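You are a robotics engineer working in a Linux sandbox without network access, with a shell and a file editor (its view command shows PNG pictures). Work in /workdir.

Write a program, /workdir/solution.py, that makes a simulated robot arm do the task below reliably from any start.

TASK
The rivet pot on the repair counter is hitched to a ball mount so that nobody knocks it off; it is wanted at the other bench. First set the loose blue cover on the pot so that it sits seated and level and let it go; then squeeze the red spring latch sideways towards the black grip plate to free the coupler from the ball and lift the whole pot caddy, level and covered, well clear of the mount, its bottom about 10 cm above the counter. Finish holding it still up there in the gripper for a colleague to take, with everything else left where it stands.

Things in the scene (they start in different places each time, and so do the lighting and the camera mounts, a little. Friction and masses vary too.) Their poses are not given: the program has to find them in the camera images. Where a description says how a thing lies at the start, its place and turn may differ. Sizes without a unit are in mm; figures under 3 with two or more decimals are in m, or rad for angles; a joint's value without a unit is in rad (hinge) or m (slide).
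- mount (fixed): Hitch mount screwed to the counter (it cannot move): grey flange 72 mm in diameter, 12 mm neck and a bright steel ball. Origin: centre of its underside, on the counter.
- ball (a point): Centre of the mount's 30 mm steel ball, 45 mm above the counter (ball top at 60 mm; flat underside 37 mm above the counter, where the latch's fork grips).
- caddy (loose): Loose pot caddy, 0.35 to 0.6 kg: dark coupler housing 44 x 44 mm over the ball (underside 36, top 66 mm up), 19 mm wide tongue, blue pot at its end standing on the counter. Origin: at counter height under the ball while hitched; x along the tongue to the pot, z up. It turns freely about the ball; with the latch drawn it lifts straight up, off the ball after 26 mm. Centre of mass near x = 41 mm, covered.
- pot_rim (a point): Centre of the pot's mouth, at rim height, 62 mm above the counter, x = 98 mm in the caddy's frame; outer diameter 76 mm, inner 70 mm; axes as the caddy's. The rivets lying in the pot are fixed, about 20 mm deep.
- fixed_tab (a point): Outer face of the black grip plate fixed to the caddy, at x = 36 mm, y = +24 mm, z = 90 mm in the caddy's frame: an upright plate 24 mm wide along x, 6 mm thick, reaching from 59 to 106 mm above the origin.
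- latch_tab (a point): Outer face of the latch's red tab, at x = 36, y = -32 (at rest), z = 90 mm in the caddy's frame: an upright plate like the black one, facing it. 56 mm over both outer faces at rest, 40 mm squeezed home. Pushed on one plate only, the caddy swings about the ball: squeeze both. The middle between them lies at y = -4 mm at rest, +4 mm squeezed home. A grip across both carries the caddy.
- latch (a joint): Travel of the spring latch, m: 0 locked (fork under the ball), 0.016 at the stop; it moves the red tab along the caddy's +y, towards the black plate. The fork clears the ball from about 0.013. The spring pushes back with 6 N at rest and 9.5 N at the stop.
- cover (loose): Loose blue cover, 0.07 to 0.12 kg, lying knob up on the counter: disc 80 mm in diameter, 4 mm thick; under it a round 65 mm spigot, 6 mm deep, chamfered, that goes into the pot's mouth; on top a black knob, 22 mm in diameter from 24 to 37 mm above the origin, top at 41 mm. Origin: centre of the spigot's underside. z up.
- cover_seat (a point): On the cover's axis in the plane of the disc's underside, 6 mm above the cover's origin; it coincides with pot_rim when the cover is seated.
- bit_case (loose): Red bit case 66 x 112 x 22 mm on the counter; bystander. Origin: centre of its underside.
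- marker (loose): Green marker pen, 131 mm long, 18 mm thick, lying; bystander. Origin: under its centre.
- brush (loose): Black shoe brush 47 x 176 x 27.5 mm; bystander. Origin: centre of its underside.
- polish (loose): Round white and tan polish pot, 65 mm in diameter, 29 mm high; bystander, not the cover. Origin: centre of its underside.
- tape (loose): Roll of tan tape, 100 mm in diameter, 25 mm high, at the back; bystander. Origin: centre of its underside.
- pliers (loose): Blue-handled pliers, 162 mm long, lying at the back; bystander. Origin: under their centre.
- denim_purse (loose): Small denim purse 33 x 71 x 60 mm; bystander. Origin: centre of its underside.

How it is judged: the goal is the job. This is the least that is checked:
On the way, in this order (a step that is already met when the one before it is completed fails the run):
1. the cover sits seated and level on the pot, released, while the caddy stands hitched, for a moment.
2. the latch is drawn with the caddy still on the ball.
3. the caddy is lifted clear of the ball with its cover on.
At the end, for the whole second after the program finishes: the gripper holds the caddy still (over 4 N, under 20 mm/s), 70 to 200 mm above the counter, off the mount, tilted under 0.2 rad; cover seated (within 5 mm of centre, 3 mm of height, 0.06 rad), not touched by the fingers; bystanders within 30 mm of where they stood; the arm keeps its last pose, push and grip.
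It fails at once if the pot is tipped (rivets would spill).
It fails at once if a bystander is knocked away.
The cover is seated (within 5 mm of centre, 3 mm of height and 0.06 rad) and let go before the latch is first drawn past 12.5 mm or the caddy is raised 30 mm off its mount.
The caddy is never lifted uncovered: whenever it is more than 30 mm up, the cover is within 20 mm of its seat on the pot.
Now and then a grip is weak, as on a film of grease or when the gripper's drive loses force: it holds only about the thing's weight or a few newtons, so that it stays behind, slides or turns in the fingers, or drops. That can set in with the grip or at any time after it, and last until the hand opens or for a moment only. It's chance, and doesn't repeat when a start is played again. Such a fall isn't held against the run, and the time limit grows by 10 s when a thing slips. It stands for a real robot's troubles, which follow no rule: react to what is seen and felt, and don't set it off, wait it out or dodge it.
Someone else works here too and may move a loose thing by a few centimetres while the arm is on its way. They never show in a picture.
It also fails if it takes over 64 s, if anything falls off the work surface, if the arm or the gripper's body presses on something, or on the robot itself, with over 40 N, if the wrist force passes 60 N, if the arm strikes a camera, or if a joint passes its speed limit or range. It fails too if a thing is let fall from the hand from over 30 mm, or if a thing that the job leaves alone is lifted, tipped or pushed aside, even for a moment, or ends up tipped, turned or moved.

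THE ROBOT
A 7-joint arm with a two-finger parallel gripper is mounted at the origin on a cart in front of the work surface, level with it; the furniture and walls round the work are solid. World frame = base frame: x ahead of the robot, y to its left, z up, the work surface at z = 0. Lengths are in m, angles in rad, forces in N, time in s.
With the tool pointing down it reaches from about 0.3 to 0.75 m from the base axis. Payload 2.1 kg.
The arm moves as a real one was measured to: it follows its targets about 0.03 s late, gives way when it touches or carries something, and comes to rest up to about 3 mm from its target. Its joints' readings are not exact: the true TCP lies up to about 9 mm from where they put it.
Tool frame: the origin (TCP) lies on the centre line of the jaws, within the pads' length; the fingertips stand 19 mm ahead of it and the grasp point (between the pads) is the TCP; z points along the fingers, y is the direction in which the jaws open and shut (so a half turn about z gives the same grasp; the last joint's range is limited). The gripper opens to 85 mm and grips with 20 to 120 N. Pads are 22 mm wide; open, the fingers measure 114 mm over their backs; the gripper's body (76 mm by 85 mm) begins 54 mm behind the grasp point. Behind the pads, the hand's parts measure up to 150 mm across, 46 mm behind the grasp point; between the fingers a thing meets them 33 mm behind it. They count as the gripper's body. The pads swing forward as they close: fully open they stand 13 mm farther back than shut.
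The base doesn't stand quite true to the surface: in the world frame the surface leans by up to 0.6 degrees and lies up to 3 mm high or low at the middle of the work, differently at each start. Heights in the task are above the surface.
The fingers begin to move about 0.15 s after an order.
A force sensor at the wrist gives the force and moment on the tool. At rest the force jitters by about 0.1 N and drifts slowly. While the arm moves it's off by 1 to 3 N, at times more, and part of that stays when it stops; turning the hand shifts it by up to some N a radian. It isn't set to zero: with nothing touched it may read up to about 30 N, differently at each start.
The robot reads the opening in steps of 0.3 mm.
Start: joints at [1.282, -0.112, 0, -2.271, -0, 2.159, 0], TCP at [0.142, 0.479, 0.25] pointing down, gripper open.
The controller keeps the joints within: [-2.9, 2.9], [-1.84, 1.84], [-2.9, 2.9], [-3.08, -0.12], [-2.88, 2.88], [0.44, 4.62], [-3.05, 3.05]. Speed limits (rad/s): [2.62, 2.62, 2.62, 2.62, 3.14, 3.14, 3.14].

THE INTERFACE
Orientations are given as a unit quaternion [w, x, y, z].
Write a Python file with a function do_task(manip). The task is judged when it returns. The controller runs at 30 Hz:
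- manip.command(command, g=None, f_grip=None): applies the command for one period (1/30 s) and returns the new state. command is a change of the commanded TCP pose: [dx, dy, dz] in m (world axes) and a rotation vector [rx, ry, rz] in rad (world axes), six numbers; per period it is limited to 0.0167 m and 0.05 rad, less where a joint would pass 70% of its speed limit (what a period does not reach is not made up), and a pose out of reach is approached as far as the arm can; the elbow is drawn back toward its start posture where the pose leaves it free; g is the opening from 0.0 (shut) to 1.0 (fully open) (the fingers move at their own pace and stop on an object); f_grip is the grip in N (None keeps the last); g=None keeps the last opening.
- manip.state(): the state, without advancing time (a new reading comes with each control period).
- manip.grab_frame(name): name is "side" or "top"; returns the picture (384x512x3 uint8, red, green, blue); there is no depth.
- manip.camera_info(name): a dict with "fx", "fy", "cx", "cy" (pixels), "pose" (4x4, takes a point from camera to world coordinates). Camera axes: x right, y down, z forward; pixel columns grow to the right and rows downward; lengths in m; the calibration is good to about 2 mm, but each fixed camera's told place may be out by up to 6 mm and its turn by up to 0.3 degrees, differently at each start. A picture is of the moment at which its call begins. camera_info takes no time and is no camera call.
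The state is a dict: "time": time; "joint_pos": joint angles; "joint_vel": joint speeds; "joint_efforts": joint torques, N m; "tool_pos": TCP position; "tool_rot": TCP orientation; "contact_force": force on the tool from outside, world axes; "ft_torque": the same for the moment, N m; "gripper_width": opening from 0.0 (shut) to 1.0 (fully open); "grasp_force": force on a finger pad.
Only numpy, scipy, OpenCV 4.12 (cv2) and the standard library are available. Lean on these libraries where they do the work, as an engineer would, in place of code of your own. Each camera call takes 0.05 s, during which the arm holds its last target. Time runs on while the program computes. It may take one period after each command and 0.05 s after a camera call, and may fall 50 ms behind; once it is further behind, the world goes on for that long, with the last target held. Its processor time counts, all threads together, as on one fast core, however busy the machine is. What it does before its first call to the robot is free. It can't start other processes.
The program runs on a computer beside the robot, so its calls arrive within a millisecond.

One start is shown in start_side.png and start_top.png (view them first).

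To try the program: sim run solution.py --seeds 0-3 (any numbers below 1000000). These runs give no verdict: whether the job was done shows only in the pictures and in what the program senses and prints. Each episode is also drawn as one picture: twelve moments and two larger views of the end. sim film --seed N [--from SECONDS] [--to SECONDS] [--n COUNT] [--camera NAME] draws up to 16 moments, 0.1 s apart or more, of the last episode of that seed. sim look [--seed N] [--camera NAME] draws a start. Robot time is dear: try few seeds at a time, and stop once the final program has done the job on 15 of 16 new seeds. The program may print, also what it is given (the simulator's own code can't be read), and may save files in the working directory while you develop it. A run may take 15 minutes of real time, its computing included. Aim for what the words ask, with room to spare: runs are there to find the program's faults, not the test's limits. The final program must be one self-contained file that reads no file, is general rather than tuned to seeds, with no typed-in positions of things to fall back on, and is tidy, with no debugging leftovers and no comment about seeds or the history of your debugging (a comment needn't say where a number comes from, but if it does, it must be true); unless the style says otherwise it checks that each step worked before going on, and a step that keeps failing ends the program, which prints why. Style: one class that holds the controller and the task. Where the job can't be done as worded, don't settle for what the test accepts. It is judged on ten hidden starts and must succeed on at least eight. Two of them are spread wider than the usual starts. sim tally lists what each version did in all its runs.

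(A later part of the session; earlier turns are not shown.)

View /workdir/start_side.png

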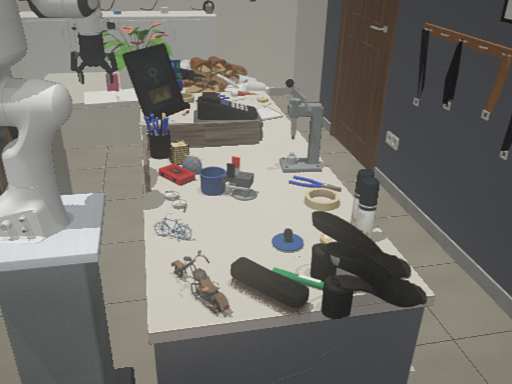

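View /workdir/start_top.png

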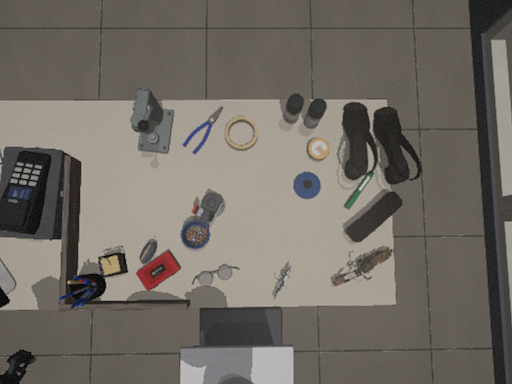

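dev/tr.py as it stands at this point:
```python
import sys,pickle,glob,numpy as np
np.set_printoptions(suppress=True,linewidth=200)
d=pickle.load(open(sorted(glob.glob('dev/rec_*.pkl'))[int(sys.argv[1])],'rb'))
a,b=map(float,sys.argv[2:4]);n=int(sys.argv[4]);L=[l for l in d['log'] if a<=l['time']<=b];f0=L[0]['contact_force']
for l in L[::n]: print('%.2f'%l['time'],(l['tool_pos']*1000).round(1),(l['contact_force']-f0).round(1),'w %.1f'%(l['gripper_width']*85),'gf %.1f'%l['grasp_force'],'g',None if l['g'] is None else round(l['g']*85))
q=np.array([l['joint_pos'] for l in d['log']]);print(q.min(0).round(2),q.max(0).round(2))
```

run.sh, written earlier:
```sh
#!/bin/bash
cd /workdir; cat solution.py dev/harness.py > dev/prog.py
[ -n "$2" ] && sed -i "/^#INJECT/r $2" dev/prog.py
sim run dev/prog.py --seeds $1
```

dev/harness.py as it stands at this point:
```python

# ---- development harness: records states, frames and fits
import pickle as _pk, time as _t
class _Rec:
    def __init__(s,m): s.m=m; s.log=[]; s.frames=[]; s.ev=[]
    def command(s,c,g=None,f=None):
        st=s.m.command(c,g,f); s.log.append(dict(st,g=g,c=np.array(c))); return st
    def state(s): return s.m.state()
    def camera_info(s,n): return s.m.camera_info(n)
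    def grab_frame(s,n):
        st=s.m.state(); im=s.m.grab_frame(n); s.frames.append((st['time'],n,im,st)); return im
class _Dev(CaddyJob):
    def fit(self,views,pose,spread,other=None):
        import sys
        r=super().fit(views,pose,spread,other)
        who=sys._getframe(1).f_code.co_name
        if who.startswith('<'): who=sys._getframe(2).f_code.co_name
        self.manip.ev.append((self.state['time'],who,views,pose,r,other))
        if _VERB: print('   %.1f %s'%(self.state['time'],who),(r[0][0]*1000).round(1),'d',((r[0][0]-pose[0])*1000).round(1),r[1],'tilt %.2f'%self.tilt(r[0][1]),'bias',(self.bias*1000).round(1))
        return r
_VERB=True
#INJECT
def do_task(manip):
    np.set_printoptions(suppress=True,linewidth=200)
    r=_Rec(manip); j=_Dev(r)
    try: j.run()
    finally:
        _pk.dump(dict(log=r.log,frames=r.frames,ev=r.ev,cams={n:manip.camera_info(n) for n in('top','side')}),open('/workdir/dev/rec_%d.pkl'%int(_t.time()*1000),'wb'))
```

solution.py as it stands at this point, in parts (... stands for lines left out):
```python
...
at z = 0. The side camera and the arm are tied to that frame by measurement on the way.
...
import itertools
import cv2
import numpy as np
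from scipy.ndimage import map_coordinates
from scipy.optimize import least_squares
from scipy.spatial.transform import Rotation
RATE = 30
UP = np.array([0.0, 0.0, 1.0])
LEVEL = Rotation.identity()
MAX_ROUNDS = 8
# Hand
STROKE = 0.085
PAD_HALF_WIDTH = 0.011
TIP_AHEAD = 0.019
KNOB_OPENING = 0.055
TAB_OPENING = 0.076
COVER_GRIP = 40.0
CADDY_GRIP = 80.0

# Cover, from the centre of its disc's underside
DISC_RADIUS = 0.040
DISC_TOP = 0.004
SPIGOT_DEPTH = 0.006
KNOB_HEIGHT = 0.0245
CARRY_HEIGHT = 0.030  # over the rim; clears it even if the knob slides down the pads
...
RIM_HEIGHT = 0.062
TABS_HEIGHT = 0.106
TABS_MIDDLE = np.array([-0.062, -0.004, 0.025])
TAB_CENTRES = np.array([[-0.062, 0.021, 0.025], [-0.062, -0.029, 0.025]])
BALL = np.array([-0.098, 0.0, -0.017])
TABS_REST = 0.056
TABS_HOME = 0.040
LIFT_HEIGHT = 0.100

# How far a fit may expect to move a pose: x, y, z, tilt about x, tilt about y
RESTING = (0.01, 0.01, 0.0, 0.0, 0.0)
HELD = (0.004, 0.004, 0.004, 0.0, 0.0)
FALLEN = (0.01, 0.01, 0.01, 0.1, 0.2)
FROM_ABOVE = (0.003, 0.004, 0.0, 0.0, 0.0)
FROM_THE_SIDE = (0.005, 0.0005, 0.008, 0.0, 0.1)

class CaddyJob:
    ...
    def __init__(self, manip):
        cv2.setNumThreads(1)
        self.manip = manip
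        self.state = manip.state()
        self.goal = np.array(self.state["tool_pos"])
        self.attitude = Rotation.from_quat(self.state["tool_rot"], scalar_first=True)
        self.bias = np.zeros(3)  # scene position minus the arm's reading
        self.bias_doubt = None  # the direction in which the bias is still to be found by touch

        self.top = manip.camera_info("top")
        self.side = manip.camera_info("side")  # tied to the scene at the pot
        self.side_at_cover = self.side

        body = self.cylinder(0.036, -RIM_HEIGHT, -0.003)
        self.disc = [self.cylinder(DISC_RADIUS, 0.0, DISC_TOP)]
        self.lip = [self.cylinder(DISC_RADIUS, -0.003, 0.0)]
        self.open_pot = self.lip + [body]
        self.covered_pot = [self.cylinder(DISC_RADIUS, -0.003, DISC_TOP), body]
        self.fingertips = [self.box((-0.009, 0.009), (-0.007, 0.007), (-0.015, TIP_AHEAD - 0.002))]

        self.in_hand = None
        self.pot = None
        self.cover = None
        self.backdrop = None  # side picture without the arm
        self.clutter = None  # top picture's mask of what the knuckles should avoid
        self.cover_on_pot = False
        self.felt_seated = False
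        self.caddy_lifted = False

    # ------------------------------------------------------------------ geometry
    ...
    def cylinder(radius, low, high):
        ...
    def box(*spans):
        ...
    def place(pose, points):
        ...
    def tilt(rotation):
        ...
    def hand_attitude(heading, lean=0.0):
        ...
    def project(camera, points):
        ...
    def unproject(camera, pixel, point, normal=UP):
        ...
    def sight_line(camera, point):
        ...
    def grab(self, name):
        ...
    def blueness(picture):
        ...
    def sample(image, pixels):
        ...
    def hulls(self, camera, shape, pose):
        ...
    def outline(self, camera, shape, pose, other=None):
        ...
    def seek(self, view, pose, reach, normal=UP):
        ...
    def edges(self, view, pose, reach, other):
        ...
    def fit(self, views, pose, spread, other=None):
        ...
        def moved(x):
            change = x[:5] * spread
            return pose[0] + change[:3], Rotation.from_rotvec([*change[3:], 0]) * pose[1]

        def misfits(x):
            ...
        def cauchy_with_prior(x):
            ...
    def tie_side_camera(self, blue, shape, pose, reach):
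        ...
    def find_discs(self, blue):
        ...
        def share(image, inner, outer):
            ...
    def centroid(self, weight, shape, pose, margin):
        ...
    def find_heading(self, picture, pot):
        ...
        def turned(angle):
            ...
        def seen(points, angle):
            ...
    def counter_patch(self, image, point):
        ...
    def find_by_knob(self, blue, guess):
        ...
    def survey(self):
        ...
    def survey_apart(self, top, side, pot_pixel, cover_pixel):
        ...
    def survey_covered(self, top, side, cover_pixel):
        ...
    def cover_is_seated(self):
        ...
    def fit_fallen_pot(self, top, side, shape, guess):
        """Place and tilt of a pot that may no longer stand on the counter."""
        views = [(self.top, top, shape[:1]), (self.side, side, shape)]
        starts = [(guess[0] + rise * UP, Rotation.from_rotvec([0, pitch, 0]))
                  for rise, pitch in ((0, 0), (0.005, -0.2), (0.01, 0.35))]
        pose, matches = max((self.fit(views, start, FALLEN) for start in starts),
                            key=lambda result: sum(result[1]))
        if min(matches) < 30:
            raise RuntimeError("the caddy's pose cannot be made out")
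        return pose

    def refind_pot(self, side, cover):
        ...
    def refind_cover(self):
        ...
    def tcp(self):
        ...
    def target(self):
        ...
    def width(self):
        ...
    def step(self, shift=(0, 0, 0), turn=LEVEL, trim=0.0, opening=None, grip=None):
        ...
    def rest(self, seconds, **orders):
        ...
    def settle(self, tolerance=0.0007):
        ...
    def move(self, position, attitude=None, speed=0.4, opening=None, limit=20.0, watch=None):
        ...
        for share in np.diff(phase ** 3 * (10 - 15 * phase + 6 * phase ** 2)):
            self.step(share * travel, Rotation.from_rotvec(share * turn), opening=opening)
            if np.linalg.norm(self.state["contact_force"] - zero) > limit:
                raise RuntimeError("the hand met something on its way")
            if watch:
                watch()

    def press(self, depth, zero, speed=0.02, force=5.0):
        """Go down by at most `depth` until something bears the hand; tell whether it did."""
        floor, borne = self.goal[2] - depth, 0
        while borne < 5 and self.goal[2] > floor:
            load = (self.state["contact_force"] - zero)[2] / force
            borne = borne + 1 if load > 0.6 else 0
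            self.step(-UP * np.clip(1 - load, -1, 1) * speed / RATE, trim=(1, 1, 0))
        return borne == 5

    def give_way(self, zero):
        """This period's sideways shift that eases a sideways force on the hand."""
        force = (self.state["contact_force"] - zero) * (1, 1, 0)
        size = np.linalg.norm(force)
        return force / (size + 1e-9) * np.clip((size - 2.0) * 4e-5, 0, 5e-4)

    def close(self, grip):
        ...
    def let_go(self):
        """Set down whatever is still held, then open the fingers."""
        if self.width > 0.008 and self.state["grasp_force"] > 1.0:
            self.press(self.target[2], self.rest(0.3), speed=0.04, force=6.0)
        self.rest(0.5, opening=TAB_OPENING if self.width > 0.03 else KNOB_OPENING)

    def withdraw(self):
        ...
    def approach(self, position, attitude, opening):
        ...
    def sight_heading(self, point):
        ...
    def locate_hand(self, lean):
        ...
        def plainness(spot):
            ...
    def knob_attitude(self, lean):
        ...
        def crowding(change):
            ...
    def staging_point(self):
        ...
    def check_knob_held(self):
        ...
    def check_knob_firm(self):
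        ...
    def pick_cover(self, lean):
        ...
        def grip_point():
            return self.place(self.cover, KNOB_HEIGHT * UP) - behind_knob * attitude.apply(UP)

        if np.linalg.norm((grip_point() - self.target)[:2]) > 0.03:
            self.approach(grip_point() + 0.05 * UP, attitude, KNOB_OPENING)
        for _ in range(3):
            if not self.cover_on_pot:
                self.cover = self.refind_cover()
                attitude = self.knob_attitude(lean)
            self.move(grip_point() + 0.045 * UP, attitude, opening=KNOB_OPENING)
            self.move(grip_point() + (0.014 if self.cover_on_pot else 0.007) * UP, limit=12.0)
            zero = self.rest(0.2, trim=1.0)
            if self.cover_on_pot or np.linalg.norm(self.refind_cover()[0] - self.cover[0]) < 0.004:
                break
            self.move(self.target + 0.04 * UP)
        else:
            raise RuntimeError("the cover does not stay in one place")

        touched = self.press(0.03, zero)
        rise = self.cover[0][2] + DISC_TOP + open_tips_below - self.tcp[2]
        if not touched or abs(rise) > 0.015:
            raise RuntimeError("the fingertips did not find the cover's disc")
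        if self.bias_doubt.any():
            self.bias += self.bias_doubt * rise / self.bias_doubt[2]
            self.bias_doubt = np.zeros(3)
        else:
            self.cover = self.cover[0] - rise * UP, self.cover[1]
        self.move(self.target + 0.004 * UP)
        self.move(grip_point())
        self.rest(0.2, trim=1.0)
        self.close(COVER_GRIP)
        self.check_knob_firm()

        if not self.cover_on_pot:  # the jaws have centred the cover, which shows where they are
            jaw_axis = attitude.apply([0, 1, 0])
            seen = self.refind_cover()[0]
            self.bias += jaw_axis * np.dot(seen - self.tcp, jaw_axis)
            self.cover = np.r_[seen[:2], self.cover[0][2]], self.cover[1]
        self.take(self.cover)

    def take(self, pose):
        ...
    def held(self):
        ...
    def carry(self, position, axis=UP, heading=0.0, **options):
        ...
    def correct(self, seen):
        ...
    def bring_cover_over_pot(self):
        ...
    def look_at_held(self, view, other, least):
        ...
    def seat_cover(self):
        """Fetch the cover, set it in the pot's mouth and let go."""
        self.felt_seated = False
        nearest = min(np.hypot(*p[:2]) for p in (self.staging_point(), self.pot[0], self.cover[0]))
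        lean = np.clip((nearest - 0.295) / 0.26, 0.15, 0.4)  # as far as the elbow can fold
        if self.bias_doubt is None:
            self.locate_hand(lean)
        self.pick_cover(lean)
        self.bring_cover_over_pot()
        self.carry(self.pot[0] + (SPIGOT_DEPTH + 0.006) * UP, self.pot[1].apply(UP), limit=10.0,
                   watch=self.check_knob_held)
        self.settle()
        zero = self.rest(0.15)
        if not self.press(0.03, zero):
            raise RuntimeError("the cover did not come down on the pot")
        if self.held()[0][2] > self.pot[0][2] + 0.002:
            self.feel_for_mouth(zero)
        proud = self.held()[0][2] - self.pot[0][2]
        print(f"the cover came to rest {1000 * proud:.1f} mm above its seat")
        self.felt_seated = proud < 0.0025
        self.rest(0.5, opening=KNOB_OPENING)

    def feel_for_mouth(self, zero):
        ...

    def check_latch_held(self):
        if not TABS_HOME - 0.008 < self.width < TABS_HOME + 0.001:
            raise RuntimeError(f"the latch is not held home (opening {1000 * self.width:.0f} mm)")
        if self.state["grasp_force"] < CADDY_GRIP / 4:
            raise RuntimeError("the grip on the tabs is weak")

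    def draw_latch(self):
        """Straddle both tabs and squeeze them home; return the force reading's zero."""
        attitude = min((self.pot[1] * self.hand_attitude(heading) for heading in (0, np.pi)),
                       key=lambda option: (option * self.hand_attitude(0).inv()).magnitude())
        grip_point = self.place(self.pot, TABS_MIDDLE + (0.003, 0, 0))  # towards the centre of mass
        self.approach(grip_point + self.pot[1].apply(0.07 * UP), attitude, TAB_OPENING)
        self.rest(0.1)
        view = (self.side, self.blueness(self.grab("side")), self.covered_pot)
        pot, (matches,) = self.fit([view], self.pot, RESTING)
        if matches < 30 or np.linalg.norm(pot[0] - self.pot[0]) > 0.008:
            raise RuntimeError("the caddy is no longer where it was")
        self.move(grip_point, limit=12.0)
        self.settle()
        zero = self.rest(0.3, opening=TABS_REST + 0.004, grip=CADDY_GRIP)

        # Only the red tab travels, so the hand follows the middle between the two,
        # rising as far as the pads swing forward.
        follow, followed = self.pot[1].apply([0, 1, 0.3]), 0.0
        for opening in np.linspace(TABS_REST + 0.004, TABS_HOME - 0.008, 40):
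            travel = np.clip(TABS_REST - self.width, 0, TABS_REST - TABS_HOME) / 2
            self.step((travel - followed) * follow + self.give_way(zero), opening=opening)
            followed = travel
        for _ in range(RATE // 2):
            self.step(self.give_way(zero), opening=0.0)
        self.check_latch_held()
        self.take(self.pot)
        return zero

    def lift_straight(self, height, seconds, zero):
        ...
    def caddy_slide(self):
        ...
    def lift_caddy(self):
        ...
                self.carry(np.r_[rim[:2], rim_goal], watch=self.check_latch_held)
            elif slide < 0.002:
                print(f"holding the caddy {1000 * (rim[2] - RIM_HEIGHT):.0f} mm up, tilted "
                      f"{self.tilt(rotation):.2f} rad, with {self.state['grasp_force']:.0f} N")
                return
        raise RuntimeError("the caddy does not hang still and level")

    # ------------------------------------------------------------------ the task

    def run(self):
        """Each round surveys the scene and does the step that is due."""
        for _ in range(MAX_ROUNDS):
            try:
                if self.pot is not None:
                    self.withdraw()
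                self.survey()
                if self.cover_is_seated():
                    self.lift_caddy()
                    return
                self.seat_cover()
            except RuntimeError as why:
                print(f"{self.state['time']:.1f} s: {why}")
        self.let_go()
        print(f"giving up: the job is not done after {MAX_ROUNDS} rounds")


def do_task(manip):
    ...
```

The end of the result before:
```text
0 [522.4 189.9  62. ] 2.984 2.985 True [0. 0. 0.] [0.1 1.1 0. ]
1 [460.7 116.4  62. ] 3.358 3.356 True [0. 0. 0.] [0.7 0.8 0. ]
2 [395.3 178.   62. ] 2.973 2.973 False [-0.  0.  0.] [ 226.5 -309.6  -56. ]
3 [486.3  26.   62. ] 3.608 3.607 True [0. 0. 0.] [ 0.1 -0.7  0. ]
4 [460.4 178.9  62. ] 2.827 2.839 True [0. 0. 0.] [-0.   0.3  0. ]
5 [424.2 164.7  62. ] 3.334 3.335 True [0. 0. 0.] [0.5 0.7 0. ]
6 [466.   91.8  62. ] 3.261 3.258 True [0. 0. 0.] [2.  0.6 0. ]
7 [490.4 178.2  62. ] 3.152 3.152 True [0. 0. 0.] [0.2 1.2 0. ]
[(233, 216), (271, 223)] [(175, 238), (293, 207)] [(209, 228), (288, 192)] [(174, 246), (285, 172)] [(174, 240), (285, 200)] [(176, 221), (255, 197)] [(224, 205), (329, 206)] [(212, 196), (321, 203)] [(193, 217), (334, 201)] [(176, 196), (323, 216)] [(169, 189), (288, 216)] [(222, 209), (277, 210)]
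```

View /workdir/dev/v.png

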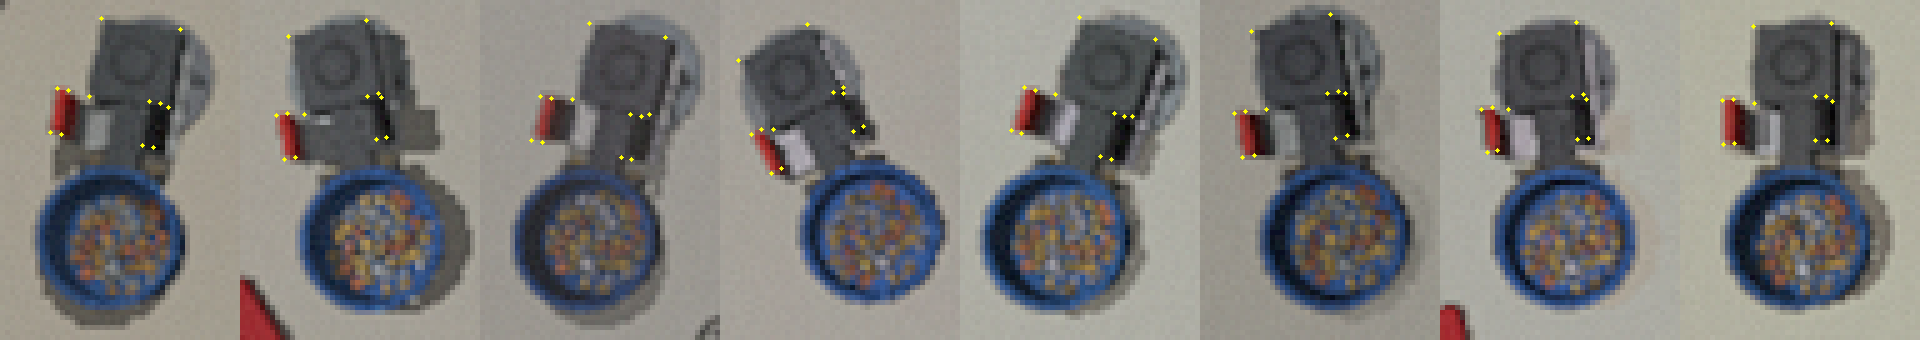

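```bash
cd /workdir; cat > dev/mkinj.sh <<'E'
#!/bin/bash
# usage: mkinj.sh file 'condition on z (scene tcp), w (width), j' opening
cat > $1 <<X
_VERB=False
_oc=_Rec.command
_st={'n':None}
_oi=_Dev.__init__
def _ni(s,m): _oi(s,m); _st['j']=s
_Dev.__init__=_ni
def _cmd(s,c,g=None,f=None):
    j=_st['j']; z=j.tcp[2]; w=j.width
    if _st['n'] is None and j.pot is not None:
        d=np.linalg.norm((j.tcp-j.pot[0])[:2])
        if j.state['grasp_force']>20 and ($2): _st['n']=0; print('INJECT at',j.state['time'],z,d)
    if _st['n'] is not None and _st['n']<10:
        _st['n']+=1; g=$3 if _st['n']<10 else (g or 0.0)
    return _oc(s,c,g,f)
_Rec.command=_cmd
X
E
chmod +x dev/mkinj.sh; dev/run.sh 6 | grep -v -e survey_apart -e tie_side
dev/mkinj.sh dev/inj.py 'w>0.03 and z>0.175' 0.8; dev/run.sh 9-10 dev/inj.py
```

```text
seed 6: ran (26.07 s, 0.14 s of it while the program computed)
  peaks (forces smoothed over 0.04 s; joint_speed as a share of its limit): {'wrist_N': 7.25, 'joint_speed': 0.44}
  printed:
       4.5 locate_hand [ 621.1 -131.9   86.7] d [1.6 1.1 1.9] [19] tilt 2.80 bias [0. 0. 0.]
       4.5 refind_cover [ 621.9 -131.6    6. ] d [ 0.1 -0.   0. ] [12, 59] tilt 0.00 bias [-0.3 -1.4 -3.9]
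       6.2 refind_cover [ 621.6 -131.9    6. ] d [-0.3 -0.4  0. ] [17, 57] tilt 0.00 bias [-0.3 -1.4 -3.9]
       8.7 refind_cover [ 623.3 -130.2    6. ] d [1.4 1.4 0. ] [21, 55] tilt 0.00 bias [ 0.5  1.1 -5.2]
       11.5 bring_cover_over_pot [373.6  82.7  91.7] d [-1.7 -2.1  0. ] [42] tilt 0.00 bias [ 0.9  2.6 -5.2]
       12.7 refind_pot [395.2 178.2  62. ] d [-0.   0.2  0. ] [55] tilt 0.00 bias [-0.7  0.5 -5.2]
       12.7 refind_pot [395.2 178.2  62. ] d [-0.   0.2  0. ] [55] tilt 0.00 bias [-0.7  0.5 -5.2]
       12.7 look_at_held [393.9 177.9  91. ] d [-1.1  0.  -0.9] [29] tilt 0.01 bias [-0.7  0.5 -5.2]
       12.7 look_at_held [393.9 177.9  91. ] d [-1.1  0.  -0.9] [29] tilt 0.01 bias [-0.7  0.5 -5.2]
    the cover came to rest -1.3 mm above its seat
       17.1 refind_pot [395.  177.5  62. ] d [-0.2 -0.5  0. ] [46] tilt 0.00 bias [-1.8  0.5 -6.1]
       17.1 refind_pot [395.  177.5  62. ] d [-0.2 -0.5  0. ] [46] tilt 0.00 bias [-1.8  0.5 -6.1]
    the cover lies 1.6 mm from the pot's centre
       18.3 draw_latch [395.4 177.1  62. ] d [ 0.2 -0.9  0. ] [69] tilt 0.00 bias [-1.8  0.5 -6.1]
       22.6 look_at_held [393.5 178.6  77.5] d [ 0.6  0.  -0.1] [73] tilt 0.01 bias [-1.8  0.5 -6.1]
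       22.6 look_at_held [393.5 178.6  77.5] d [ 0.6  0.  -0.1] [73] tilt 0.01 bias [-1.8  0.5 -6.1]
       24.7 look_at_held [394.4 178.6 163.9] d [-0.1  0.   0. ] [77] tilt 0.01 bias [-1.8  0.5 -6.1]
       24.7 look_at_held [394.4 178.6 163.9] d [-0.1  0.   0. ] [77] tilt 0.01 bias [-1.8  0.5 -6.1]
    holding the caddy 102 mm up, tilted 0.01 rad, with 80 N
seed 6 drawn, picture: /workdir/pics/film_12_6.png
1 run
seed 9: ran (37.52 s, 0.53 s of it while the program computed)
  peaks (forces smoothed over 0.04 s; joint_speed as a share of its limit): {'wrist_N': 11.38, 'joint_speed': 0.71}; upsets: ['cover was moved 22 mm at 2.5 s']
  printed:
    the cover came to rest -1.2 mm above its seat
    the cover lies 0.4 mm from the pot's centre
    INJECT at 24.475 0.17669518187395408 0.05913210027461038
    24.7 s: the latch is not held home (opening 42 mm)
    32.4 s: the knob or the red tab does not show from above
    33.5 s: the knob or the red tab does not show from above
    34.0 s: the knob or the red tab does not show from above
    34.5 s: the knob or the red tab does not show from above
    35.0 s: the knob or the red tab does not show from above
    35.5 s: the knob or the red tab does not show from above
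    giving up: the job is not done after 8 rounds
seed 10: ran (37.89 s, 1.04 s of it while the program computed)
  peaks (forces smoothed over 0.04 s; joint_speed as a share of its limit): {'wrist_N': 11.04, 'joint_speed': 0.73}
  printed:
    the cover came to rest -0.5 mm above its seat
    the cover lies 1.1 mm from the pot's centre
    INJECT at 24.8417 0.17621418569230143 0.05878210418361969
    25.0 s: the latch is not held home (opening 42 mm)
    33.0 s: the caddy's pose cannot be made out
    33.6 s: the caddy's pose cannot be made out
    34.2 s: the caddy's pose cannot be made out
    34.8 s: the caddy's pose cannot be made out
    35.4 s: the caddy's pose cannot be made out
    35.9 s: the caddy's pose cannot be made out
    giving up: the job is not done after 8 rounds
seed 9 drawn, picture: /workdir/pics/film_14_9.png
seed 10 drawn, picture: /workdir/pics/film_14_10.png
2 run
```

```bash
cd /workdir; cat > dev/fr.py <<'E'
import sys,pickle,glob; sys.path.insert(0,'.')
import numpy as np,cv2, solution as S
j=S.CaddyJob.__new__(S.CaddyJob);rows=[]
for a in sys.argv[1:]:
    k,t=a.split(':');d=pickle.load(open(sorted(glob.glob('dev/rec_*.pkl'))[int(k)],'rb'));p=d['ev'][0][4][0][0]+[.04,0,0];row=[]
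    for n in('top','side'):
        f=min((f for f in d['frames'] if f[1]==n),key=lambda f:abs(f[0]-float(t)))
        row.append(cv2.resize(cv2.getRectSubPix(f[2],(130,90),tuple(np.round(j.project(d['cams'][n],p))+.5)),None,fx=6,fy=6,interpolation=cv2.INTER_CUBIC))
    rows.append(np.hstack(row))
cv2.imwrite('dev/v.png',np.vstack(rows)[:,:,::-1])
E
python3 dev/fr.py -1:34 -2:34; sim film --seed 10 --from 24.7 --to 26.2 --n 16 --camera side; python3 dev/tr.py -1 24.7 32 8
```

View /workdir/dev/v.png

```text
picture: /workdir/pics/part_0_10.png
24.71 [574.6  85.6 189.6] [0. 0. 0.] w 47.2 gf 7.6 g 68
24.98 [575.6  85.5 192.6] [ 0.1 -0.3  3.3] w 62.2 gf 0.0 g None
25.24 [574.6  85.2 184.8] [ 0.2 -0.8  3.3] w 22.4 gf 0.0 g None
25.51 [574.8  85.2 174.7] [-0.1 -0.7  4.2] w 0.0 gf 0.0 g None
25.77 [574.9  85.2 165.1] [-0.2 -0.9  3.8] w 0.0 gf 0.0 g None
26.04 [574.9  85.2 154.7] [ 0.2 -0.4  3.8] w 0.0 gf 0.0 g None
26.31 [574.9  85.2 144.7] [ 0.6 -0.7  3.9] w 0.0 gf 0.0 g None
26.57 [574.9  85.2 134.6] [ 0.2 -0.9  3.7] w 0.0 gf 0.0 g None
26.84 [574.9  85.2 124.6] [ 0.3 -0.2  3.8] w 0.0 gf 0.0 g None
27.11 [575.   85.1 114.8] [ 1.2 -1.   3.7] w 0.0 gf 0.0 g None
27.38 [574.9  85.2 104.3] [ 0.5 -0.6  4.1] w 0.0 gf 0.0 g None
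27.64 [574.9  85.2  94.5] [ 0.1 -0.8  3.9] w 0.0 gf 0.0 g None
27.91 [574.9  85.1  84.2] [-0.3 -0.4  3.4] w 0.0 gf 0.0 g None
28.18 [574.9  85.2  73.7] [-0.2 -0.8  3.8] w 0.0 gf 0.0 g None
28.44 [574.9  85.2  63.4] [ 0.2 -0.8  4.2] w 0.0 gf 0.0 g None
28.71 [574.6  85.1  53.4] [ 0.2 -0.5  3.9] w 0.0 gf 0.0 g None
28.98 [574.4  85.1  43.3] [ 0.3 -0.5  4. ] w 0.0 gf 0.0 g None
29.24 [574.9  85.7  33.9] [-0.1  0.   4.8] w -0.0 gf 0.0 g None
29.51 [575.1  85.2  28.5] [ 0.2 -0.6  4.5] w 0.0 gf 0.0 g None
29.77 [575.3  85.2  28.2] [-2.5 -0.7  9.6] w -0.0 gf 2.9 g 55
30.04 [575.6  84.   27.6] [ 0.5 -0.6  5. ] w 25.8 gf 0.6 g 55
30.31 [575.2  85.3  26.3] [ 0.1 -0.2  3.6] w 54.8 gf 0.0 g None
30.57 [578.7  85.8  58.8] [ 0.3 -1.   2.2] w 54.8 gf 0.0 g None
30.84 [576.4  85.6 137.7] [ 0.4 -0.5  5.6] w 54.8 gf 0.0 g None
31.11 [575.9  85.5 170.7] [ 0.3 -0.8  4.7] w 54.8 gf 0.0 g None
31.38 [571.4  87.5 168.9] [ 1.7 -1.4  3.6] w 54.8 gf 0.0 g None
31.64 [518.5 119.4 180.4] [2.2 1.4 1.4] w 54.8 gf 0.0 g None
31.91 [427.9 169.1 197.4] [ 0.4 -1.4  4.9] w 54.8 gf 0.0 g None
[-0.78 -0.67 -0.88 -2.93 -0.82  2.16 -1.12] [ 1.28  0.49  0.37 -2.05  0.93  3.24  1.02]
```

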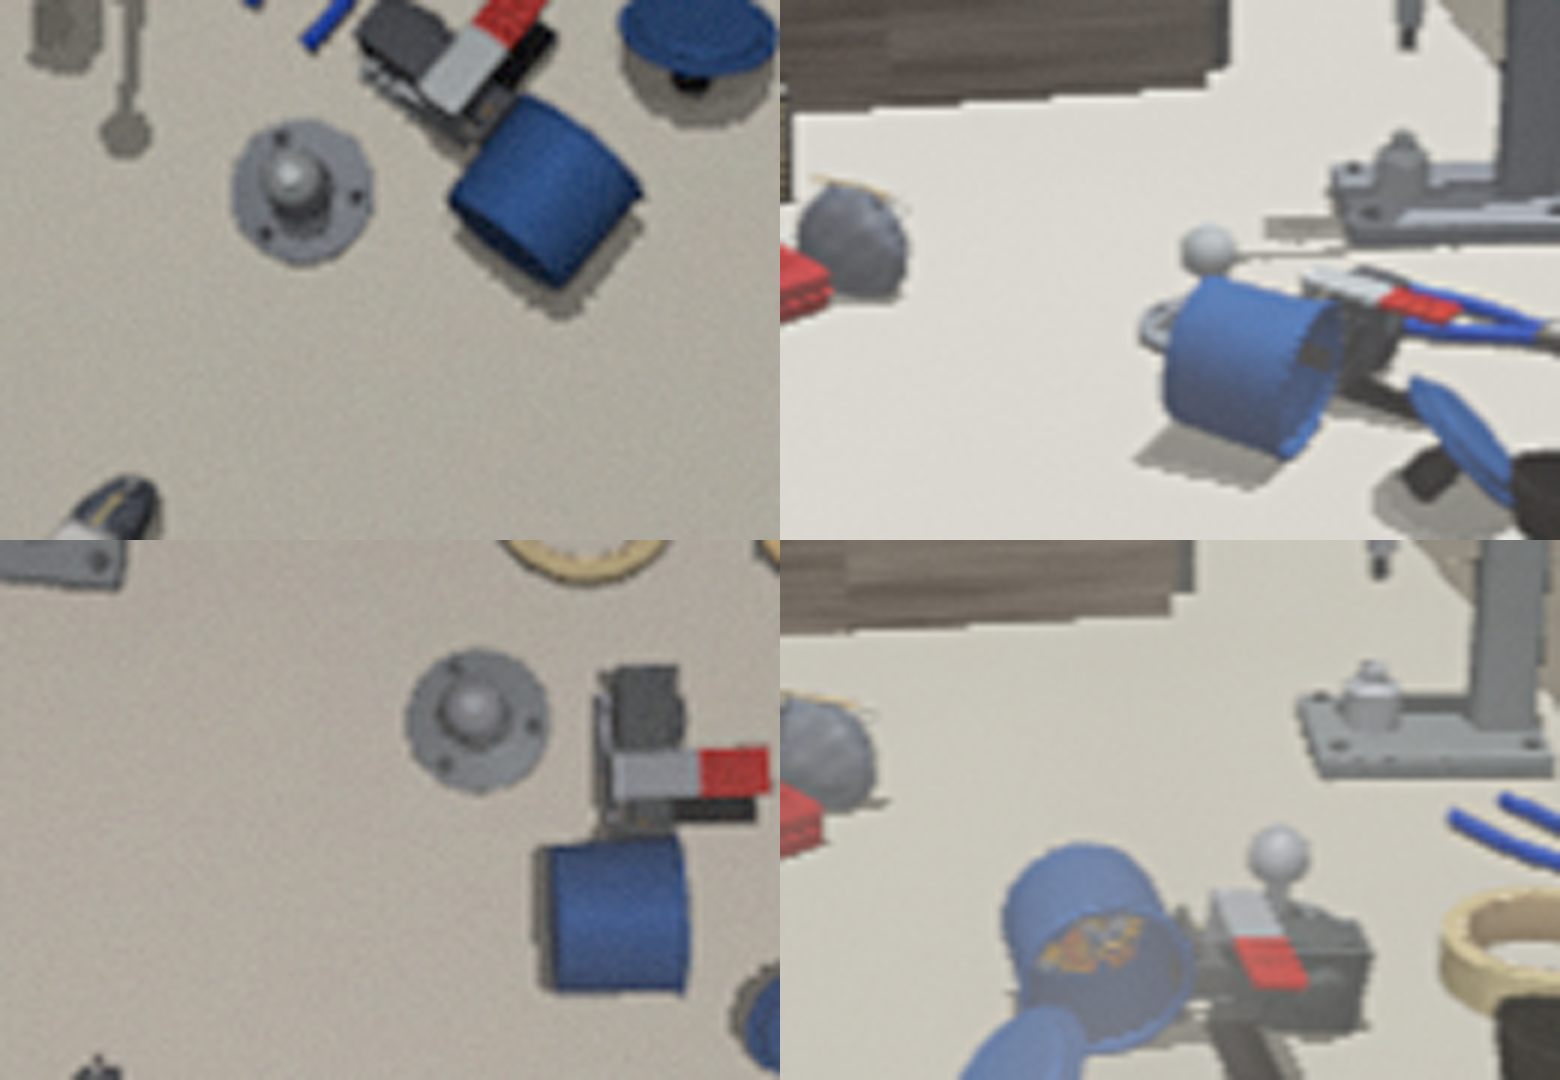

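View /workdir/pics/part_0_10.png

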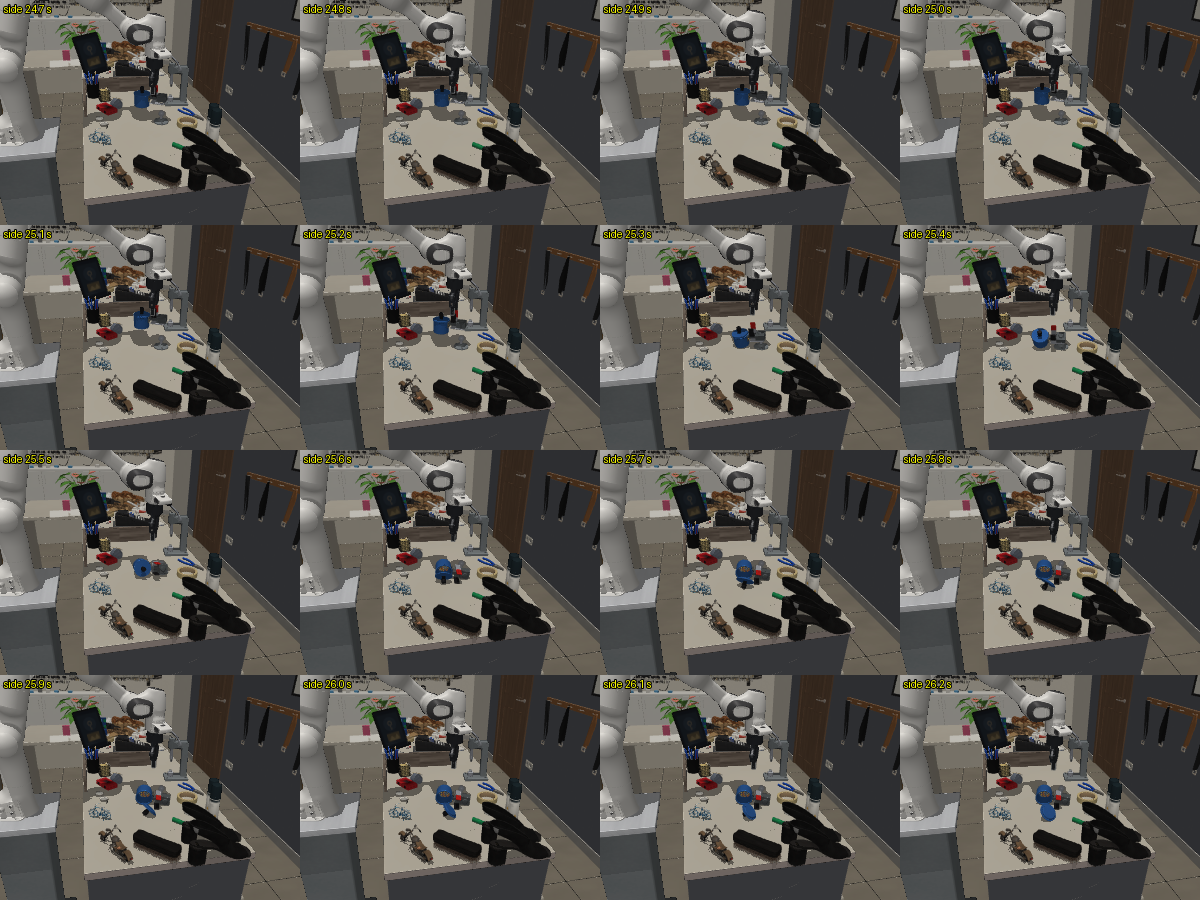

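```bash
cd /workdir; python3 - <<'E'
s=open('solution.py').read()
def rep(a,b):
    global s
    assert s.count(a)==1,(a,s.count(a)); s=s.replace(a,b)
def between(a,b,new):
    global s
    i=s.index(a); k=s.index(b,i); s=s[:i]+new+s[k:]
rep("CADDY_GRIP = 80.0","CADDY_GRIP = 70.0\nFULL_GRIP = 120.0")
rep("x, y, z, tilt about x, tilt about y","x, y, z, tilt about its own x, about its own y")
rep("Rotation.from_rotvec([*change[3:], 0]) * pose[1]","pose[1] * Rotation.from_rotvec([*change[3:], 0])")
rep("""            self.cover = np.r_[seen[:2], self.cover[0][2]], self.cover[1]
        self.take(self.cover)
""","""            self.cover = np.r_[seen[:2], self.cover[0][2]], self.cover[1]
        self.take((self.cover[0], Rotation.from_rotvec(attitude.as_euler("ZYX")[0] * UP)))
""")
rep("""        if min(matches) < 30:
            raise RuntimeError("the caddy's pose cannot be made out")""","""        if min(matches) < 30 or self.tilt(pose[1]) > 0.6:
            raise RuntimeError("the caddy is not to be seen standing upright")""")
between("    def press(","    def give_way",'''    def press(self, depth, zero, speed=0.02, least_width=0.0):
        """Go down by at most `depth` until something bears the hand; tell whether it did.

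        Also stops if the fingers close below `least_width`, having lost what they held.
        """
        floor, borne = self.goal[2] - depth, 0
        while borne < 5 and self.goal[2] > floor and self.width > least_width - 0.001:
            load = (self.state["contact_force"] - zero)[2] / 5.0
            borne = borne + 1 if load > 0.6 else 0
            self.step(-UP * np.clip(1 - load, -1, 1) * speed / RATE, trim=(1, 1, 0))
        return borne == 5

''')
rep("""        if self.width > 0.008 and self.state["grasp_force"] > 1.0:
            self.press(self.target[2], self.rest(0.3), speed=0.04, force=6.0)
""","""        if self.width > 0.012 and self.state["grasp_force"] > 1.0:
            self.press(self.target[2], self.rest(0.3), speed=0.04, least_width=0.012)
""")
rep("""        if not self.press(0.03, zero):
            raise RuntimeError("the cover did not""","""        if not self.press(0.03, zero, least_width=0.012):
            raise RuntimeError("the cover did not""")
rep("        self.caddy_lifted = False\n","        self.caddy_lifted = False\n        self.latch_followed = 0.0\n")
between("    def draw_latch","    # ------------------------------------------------------------------ the task",'''    def tab_grip(self):
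        """The hand's pose across both tabs at rest, a little towards the centre of mass."""
        attitude = min((self.pot[1] * self.hand_attitude(heading) for heading in (0, np.pi)),
                       key=lambda option: (option * self.hand_attitude(0).inv()).magnitude())
        return self.place(self.pot, TABS_MIDDLE + (0.003, 0, 0)), attitude

    def follow_latch(self):
        """This period's shift that keeps the black plate still while the opening changes.

        The hand follows the middle between the tabs and rises as the pads swing forward.
        """
        travel = np.clip(TABS_REST - self.width, 0, TABS_REST - TABS_HOME) / 2
        change, self.latch_followed = travel - self.latch_followed, travel
        return self.pot[1].apply([0, change, 0.3 * change])

    def draw_latch(self, zero):
        """Squeeze the tabs home, slowly enough for the hand to follow."""
        self.latch_followed = 0.0
        for opening in np.linspace(TABS_REST + 0.004, TABS_HOME - 0.008, 40):
            self.step(self.follow_latch() + self.give_way(zero), opening=opening, grip=CADDY_GRIP)
        for _ in range(RATE // 2):
            self.step(self.follow_latch() + self.give_way(zero), opening=0.0)
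        self.check_latch_held()

    def covered_pot_view(self):
        return self.side, self.blueness(self.grab("side")), self.covered_pot

    def refind_caddy(self):
        """The caddy's pose from the side, starting from where it last rested."""
        self.take(self.pot)
        return self.look_at_held(self.covered_pot_view(), None, 30)

    def watch_caddy(self):
        """Check by feel and by sight that the caddy goes with the hand; return its pose."""
        self.check_latch_held()
        seen, (matches,) = self.fit([self.covered_pot_view()], self.held(), FROM_THE_SIDE)
        if matches < 30 or np.linalg.norm(seen[0] - self.held()[0]) > 0.007:
            raise RuntimeError("the caddy slips in the fingers")
        self.caddy_lifted |= seen[0][2] > RIM_HEIGHT + 0.02
        return seen

    def raise_caddy(self, zero):
        """Lift straight up, giving way sideways, until the caddy hangs level and still."""
        self.take(self.refind_caddy())
        rim_goal = LIFT_HEIGHT + RIM_HEIGHT
        heights = (rim_goal - self.held()[0][2]) * (1 - np.cos(np.linspace(0, np.pi, 28))) / 2
        for rise in np.diff(heights):
            self.step(rise * UP + self.give_way(zero))
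            if (self.state["contact_force"] - zero)[2] < -25.0:
                raise RuntimeError("the coupler does not come off the ball")
            self.watch_caddy()

        for _ in range(4):
            poses = []
            for _ in range(4):
                self.step(trim=1.0)
                poses.append(self.watch_caddy())
            rim, rotation = poses[-1]
            if self.tilt(rotation) > 0.06 or abs(rim[2] - rim_goal) > 0.008:
                self.take(poses[-1])
                self.carry(np.r_[rim[:2], rim_goal], watch=self.check_latch_held)
            elif np.linalg.norm(rim - poses[0][0]) < 0.002:
                print(f"holding the caddy {1000 * (rim[2] - RIM_HEIGHT):.0f} mm up, tilted "
                      f"{self.tilt(rotation):.2f} rad, with {self.state['grasp_force']:.0f} N")
                return
        raise RuntimeError("the caddy does not hang still and level")

    def put_back(self, grip_height, zero):
        """Get a slipping caddy down onto the ball quickly and loosen the fingers round its tabs."""
        least = TABS_HOME - 0.008
        drop = max(self.target[2] - grip_height - 0.03, 0.0)
        for sink in np.diff(drop * (1 - np.cos(np.linspace(0, np.pi, 15))) / 2):
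            if self.width < least or (self.state["contact_force"] - zero)[2] > 10.0:
                break
            self.step(self.follow_latch() - sink * UP, grip=FULL_GRIP)
        self.press(self.target[2] - grip_height + 0.003, zero, speed=0.04, least_width=least)
        if self.width < least:
            raise RuntimeError("the caddy has left the fingers")
        for _ in range(round(0.6 * RATE)):
            self.step(self.follow_latch(), opening=TABS_REST + 0.012)
        self.pot = self.refind_caddy()

    def lift_caddy(self):
        """Draw the latch and lift the caddy; grip afresh on the spot if it slips."""
        position, attitude = self.tab_grip()
        self.approach(position + self.pot[1].apply(0.07 * UP), attitude, TAB_OPENING)
        self.rest(0.1)
        if np.linalg.norm(self.refind_caddy()[0] - self.pot[0]) > 0.005:
            raise RuntimeError("the caddy is no longer where it was")
        for _ in range(3):
            self.move(*self.tab_grip(), limit=12.0)
            self.settle()
            zero = self.rest(0.3, opening=TABS_REST + 0.004)
            grip_height = self.target[2]
            try:
                self.draw_latch(zero)
                self.raise_caddy(zero)
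                return
            except RuntimeError as why:
                self.report(why)
            self.put_back(grip_height, zero)
        raise RuntimeError("the caddy keeps slipping")

''')
rep("""                print(f"{self.state['time']:.1f} s: {why}")
""","""                self.report(why)
""")
rep("""    def run(self):""","""    def report(self, why):
        print(f"{self.state['time']:.1f} s: {why}")

    def run(self):""")
open('solution.py','w').write(s)
E
sed -i "s/if _VERB: print/if _VERB and who not in ('survey_apart','tie_side_camera','watch_caddy'): print/" dev/harness.py
cat > dev/inj_drive.py <<'E'
# emulated loss of drive: the fingers yield to 53 mm (latch closed) until the program orders them open
_VERB=False
_oc=_Rec.command
_st={'n':None}
_oi=_Dev.__init__
def _ni(s,m): _oi(s,m); _st['j']=s
_Dev.__init__=_ni
def _cmd(s,c,g=None,f=None):
    j=_st['j']
    if _st['n'] is None and j.state['grasp_force']>30 and j.width>.03 and j.tcp[2]>.17: _st['n']=0; print('INJECT',j.state['time'])
    if _st['n']==0:
        if g is not None and g>.7: _st['n']=1
        else: g=.053/.085
    return _oc(s,c,g,f)
_Rec.command=_cmd
E
dev/run.sh 11-11; python3 dev/tr.py -1 22.5 27 1; dev/run.sh 12-12 dev/inj_drive.py;  python3 dev/tr.py -1 23.5 30 3
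```

```text
seed 11: ran (26.63 s, 0.27 s of it while the program computed)
  peaks (forces smoothed over 0.04 s; joint_speed as a share of its limit): {'wrist_N': 6.9, 'joint_speed': 0.72}
  printed:
       4.8 locate_hand [ 551.3 -255.7   89.9] d [-1.2 -0.  -1.5] [19] tilt 2.74 bias [0. 0. 0.]
       4.8 refind_cover [ 559.5 -259.2    6. ] d [-0.   0.1  0. ] [32, 66] tilt 0.00 bias [-8.8  2.6 -0.8]
       6.6 refind_cover [ 559.5 -259.2    6. ] d [-0.   0.1  0. ] [26, 64] tilt 0.00 bias [-8.8  2.6 -0.8]
       9.1 refind_cover [ 561.5 -257.8    6. ] d [1.9 1.5 0. ] [30, 63] tilt 0.00 bias [-8.8  2.8 -0.9]
       11.9 bring_cover_over_pot [482.7  41.8  91.2] d [-0.8 -2.5  0. ] [33] tilt 0.00 bias [-8.2  4.8 -0.9]
       13.2 refind_pot [502.9 138.2  62. ] d [-0.  0.  0.] [61] tilt 0.00 bias [-8.9  2.3 -0.9]
       13.2 refind_pot [502.9 138.2  62. ] d [-0.  0.  0.] [61] tilt 0.00 bias [-8.9  2.3 -0.9]
       13.2 look_at_held [500.9 137.7  94.1] d [-1.5  0.   2.2] [32] tilt 0.01 bias [-8.9  2.3 -0.9]
       13.2 look_at_held [500.9 137.7  94.1] d [-1.5  0.  -2.5] [32] tilt 0.01 bias [-8.9  2.3 -0.9]
    the cover came to rest -0.4 mm above its seat
       17.7 refind_pot [502.7 138.2  62. ] d [-0.2  0.1  0. ] [47] tilt 0.00 bias [-10.5   2.3   1.3]
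       17.7 refind_pot [502.7 138.2  62. ] d [-0.2  0.1  0. ] [47] tilt 0.00 bias [-10.5   2.3   1.3]
    the cover lies 0.7 mm from the pot's centre
       19.2 look_at_held [503.3 138.1  61.5] d [ 0.4  0.  -0.5] [74] tilt 0.01 bias [-10.5   2.3   1.3]
       19.2 look_at_held [503.3 138.1  61.5] d [ 0.4  0.  -0.5] [74] tilt 0.01 bias [-10.5   2.3   1.3]
       22.7 look_at_held [503.8 138.1  62.5] d [0.9 0.  0.5] [75] tilt 0.02 bias [-10.5   2.3   1.3]
       22.7 look_at_held [503.8 138.1  62.5] d [0.9 0.  0.5] [75] tilt 0.02 bias [-10.5   2.3   1.3]
    holding the caddy 95 mm up, tilted 0.00 rad, with 70 N
seed 11 drawn, picture: /workdir/pics/film_15_11.png
1 run
22.50 [571.6 121.1  89.9] [0. 0. 0.] w 37.1 gf 70.0 g 0
22.53 [571.6 121.1  89.9] [-0.1  0.1 -0.3] w 37.1 gf 70.0 g 0
22.57 [571.6 121.1  89.9] [-0.2  0.2 -0.2] w 37.1 gf 70.0 g 0
22.60 [571.6 121.1  89.9] [-0.2  0.2 -0. ] w 37.1 gf 70.0 g 0
22.63 [571.6 121.1  89.9] [-0.2  0.1 -0.2] w 37.1 gf 70.0 g 0
22.67 [571.6 121.1  89.9] [-0.2  0.1  0. ] w 37.1 gf 70.0 g 0
22.70 [571.6 121.1  89.9] [ 0.   0.1 -0.1] w 37.1 gf 70.0 g 0
22.78 [571.6 121.1  89.9] [ 0.   0.2 -0.7] w 37.1 gf 69.9 g None
22.87 [571.6 121.1  89.9] [ 0.4  0.3 -2.4] w 37.1 gf 69.6 g None
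22.95 [571.7 121.1  90.1] [ 0.   0.5 -4.3] w 37.1 gf 69.7 g None
23.03 [571.6 121.1  90.4] [-0.2  0.4 -7.4] w 37.1 gf 70.0 g None
23.12 [571.  121.2  90.9] [ -0.2   0.7 -11.2] w 36.8 gf 70.3 g None
23.20 [570.5 121.3  92.6] [ -1.1   0.6 -11.6] w 36.8 gf 70.4 g None
23.28 [570.6 121.3  96.7] [  0.    0.9 -11.9] w 36.8 gf 70.4 g None
23.37 [570.6 121.4 101.9] [  0.1   1.6 -10.5] w 36.8 gf 70.3 g None
23.45 [570.3 121.6 106.8] [ -0.2   2.  -10.3] w 36.8 gf 70.3 g None
23.53 [570.1 121.9 111.3] [ -0.4   2.3 -11.6] w 36.8 gf 70.3 g None
23.62 [570.1 121.8 116.2] [ -0.8   1.8 -11.2] w 36.8 gf 70.3 g None
23.70 [570.3 121.7 121.8] [ -0.9   1.9 -11.2] w 36.8 gf 70.3 g None
23.78 [570.4 121.7 127.8] [ -0.5   1.8 -10.9] w 36.8 gf 70.3 g None
23.87 [570.3 121.8 133.7] [ -0.7   1.9 -10.4] w 36.8 gf 70.3 g None
23.95 [570.2 121.8 139.4] [ -0.3   1.7 -10.8] w 36.8 gf 70.3 g None
24.03 [570.3 121.8 145. ] [ -0.1   1.3 -11.1] w 36.8 gf 70.3 g None
24.12 [570.3 121.8 150.5] [  0.    1.8 -10.7] w 36.8 gf 70.3 g None
24.20 [570.3 121.8 156. ] [ -0.5   1.3 -11.2] w 36.8 gf 70.3 g None
24.28 [570.3 121.8 161.1] [ -1.2   0.7 -11.1] w 36.8 gf 70.3 g None
24.37 [570.3 121.8 165.7] [ -1.    2.1 -11.3] w 36.8 gf 70.4 g None
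24.45 [570.2 121.8 169.9] [-0.8  2.1 -9.8] w 36.8 gf 70.4 g None
24.53 [570.3 121.8 173.7] [ -0.6   1.5 -10.5] w 36.8 gf 70.4 g None
24.62 [570.2 121.8 177. ] [ -1.    0.9 -10.2] w 36.8 gf 70.4 g None
24.70 [570.2 121.8 179.6] [ -1.3   1.2 -10.3] w 36.8 gf 70.4 g None
24.78 [570.2 121.8 181.7] [-0.5  1.3 -9.6] w 36.8 gf 70.4 g None
24.87 [570.2 121.8 183. ] [ -0.8   0.9 -10.1] w 36.8 gf 70.4 g None
24.95 [570.2 121.8 183.8] [ -0.5   1.  -10.2] w 36.8 gf 70.4 g None
25.03 [570.2 121.7 183.9] [ -0.4   1.4 -10.4] w 36.8 gf 70.4 g None
25.12 [570.2 121.8 184. ] [ -0.5   1.2 -10.4] w 36.8 gf 70.4 g None
25.20 [570.3 121.8 184.3] [ -0.4   1.  -10.4] w 36.8 gf 70.4 g None
25.28 [570.4 121.8 184.8] [ -0.7   0.8 -10. ] w 36.8 gf 70.4 g None
[-0.54 -0.65 -0.77 -2.91 -0.96  2.16 -0.69] [ 1.28  0.53  0.13 -2.05  0.65  3.16  1.3 ]
seed 12: stopped at 33.91 s: the program stopped with an error, or used up its computing time (33.91 s, 0.06 s of it while the program computed)
  peaks (forces smoothed over 0.04 s; joint_speed as a share of its limit): {'wrist_N': 9.63, 'joint_speed': 0.73}
  printed:
    Traceback (most recent call last):
      File "/workdir/dev/prog.py", line 878, in do_task
        _pk.dump(dict(log=r.log,frames=r.frames,ev=r.ev,cams={n:manip.camera_info(n) for n in('top','side')}),open('/workdir/dev/rec_%d.pkl'%int(_t.time()*1000),'wb'))
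        ~~~~~~~~^^^^^^^^^^^^^^^^^^^^^^^^^^^^^^^^^^^^^^^^^^^^^^^^^^^^^^^^^^^^^^^^^^^^^^^^^^^^^^^^^^^^^^^^^^^^^^^^^^^^^^^^^^^^^^^^^^^^^^^^^^^^^^^^^^^^^^^^^^^^^^^^^^^^^^^
    OSError: [Errno 27] File too large
    the cover came to rest -0.8 mm above its seat
    the cover lies 1.7 mm from the pot's centre
    INJECT 24.975
    25.2 s: the latch is not held home (opening 43 mm)
    holding the caddy 99 mm up, tilted 0.03 rad, with 71 N
seed 12 drawn, picture: /workdir/pics/film_16_12.png
1 run
Traceback (most recent call last):
  File "/workdir/dev/tr.py", line 3, in <module>
    d=pickle.load(open(sorted(glob.glob('dev/rec_*.pkl'))[int(sys.argv[1])],'rb'))
_pickle.UnpicklingError: pickle data was truncated
```

```bash
cd /workdir; rm $(ls dev/rec_*.pkl | tail -1); python3 - <<'E'
s=open('solution.py').read()
s=s.replace("self.step(rise * UP + self.give_way(zero))","self.step(rise * UP + self.give_way(zero), trim=UP)")
open('solution.py','w').write(s)
s=open('dev/harness.py').read()
s=s.replace("who,views,pose,r,other))","who,[(v[0],None,v[2]) for v in views],pose,r,other))")
s=s.replace("s.frames.append((st['time'],n,im,st)); return im","import sys\n        if sys._getframe(3).f_code.co_name!='watch_caddy': s.frames.append((st['time'],n,im,st))\n        return im").replace("im=s.m.grab_frame(n); import sys","im=s.m.grab_frame(n)\n        import sys")
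open('dev/harness.py','w').write(s)
E
dev/mkinj.sh dev/inj.py 'w>0.03 and z>0.17' 0.8; dev/run.sh 9-9 dev/inj.py
dev/mkinj.sh dev/inj.py 'w<0.03 and z>0.1 and d<0.022' 0.4; dev/run.sh 13-13 dev/inj.py
dev/mkinj.sh dev/inj.py 'w<0.03 and z>0.1 and d<0.2' 0.4; dev/run.sh 15-15 dev/inj.py
cat > dev/inj_off.py <<'E'
_VERB=False
_ob=_Dev.bring_cover_over_pot
_n=[0]
def _b(s):
    _ob(s)
    if _n[0]==0: s.in_hand=(s.in_hand[0]+np.array([0.002,0.006,0]),s.in_hand[1]); print('INJECT offset')
    _n[0]+=1
_Dev.bring_cover_over_pot=_b
E
dev/run.sh 14-14 dev/inj_off.py
```

```text
seed 9: ran (39.14 s, 0.44 s of it while the program computed)
  peaks (forces smoothed over 0.04 s; joint_speed as a share of its limit): {'wrist_N': 7.47, 'joint_speed': 0.73}; upsets: ['cover was moved 22 mm at 2.5 s']
  printed:
    the cover came to rest -1.2 mm above its seat
    the cover lies 0.7 mm from the pot's centre
    INJECT at 23.8417 0.17332399818130417 0.059171852835353256
    24.1 s: the latch is not held home (opening 43 mm)
    24.7 s: the caddy has left the fingers
    the cover lies 1.0 mm from the pot's centre
    holding the caddy 102 mm up, tilted 0.00 rad, with 70 N
seed 9 drawn, picture: /workdir/pics/film_17_9.png
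1 run
seed 13: ran (39.18 s, 0.05 s of it while the program computed)
  peaks (forces smoothed over 0.04 s; joint_speed as a share of its limit): {'wrist_N': 6.77, 'joint_speed': 0.76}; upsets: ['cover was moved 32 mm at 1.8 s']
  printed:
    INJECT at 12.9167 0.12214066710890763 0.018313883935974315
    13.6 s: what the hand should hold is not to be seen there
    the cover lies 2.7 mm from the pot's centre
    the cover came to rest 0.8 mm above its seat
    the cover lies 2.2 mm from the pot's centre
    holding the caddy 100 mm up, tilted 0.01 rad, with 70 N
seed 13 drawn, picture: /workdir/pics/film_18_13.png
1 run
seed 15: stopped at 64.00 s: out of time (64.0 s, 0.39 s of it while the program computed)
  peaks (forces smoothed over 0.04 s; joint_speed as a share of its limit): {'wrist_N': 24.65, 'joint_speed': 0.76}
  printed:
    8.7 s: the hand met something on its way
    17.9 s: the hand met something on its way
    26.4 s: the hand met something on its way
    34.8 s: the hand met something on its way
    43.1 s: the hand met something on its way
    51.4 s: the hand met something on its way
    59.7 s: the hand met something on its way
seed 15 drawn, picture: /workdir/pics/film_19_15.png
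1 run
seed 14: ran (26.54 s, 0.17 s of it while the program computed)
  peaks (forces smoothed over 0.04 s; joint_speed as a share of its limit): {'wrist_N': 6.26, 'joint_speed': 0.46}
  printed:
    INJECT offset
    the cover came to rest -1.2 mm above its seat
    the cover lies 2.9 mm from the pot's centre
    holding the caddy 100 mm up, tilted 0.00 rad, with 70 N
seed 14 drawn, picture: /workdir/pics/film_20_14.png
1 run
```

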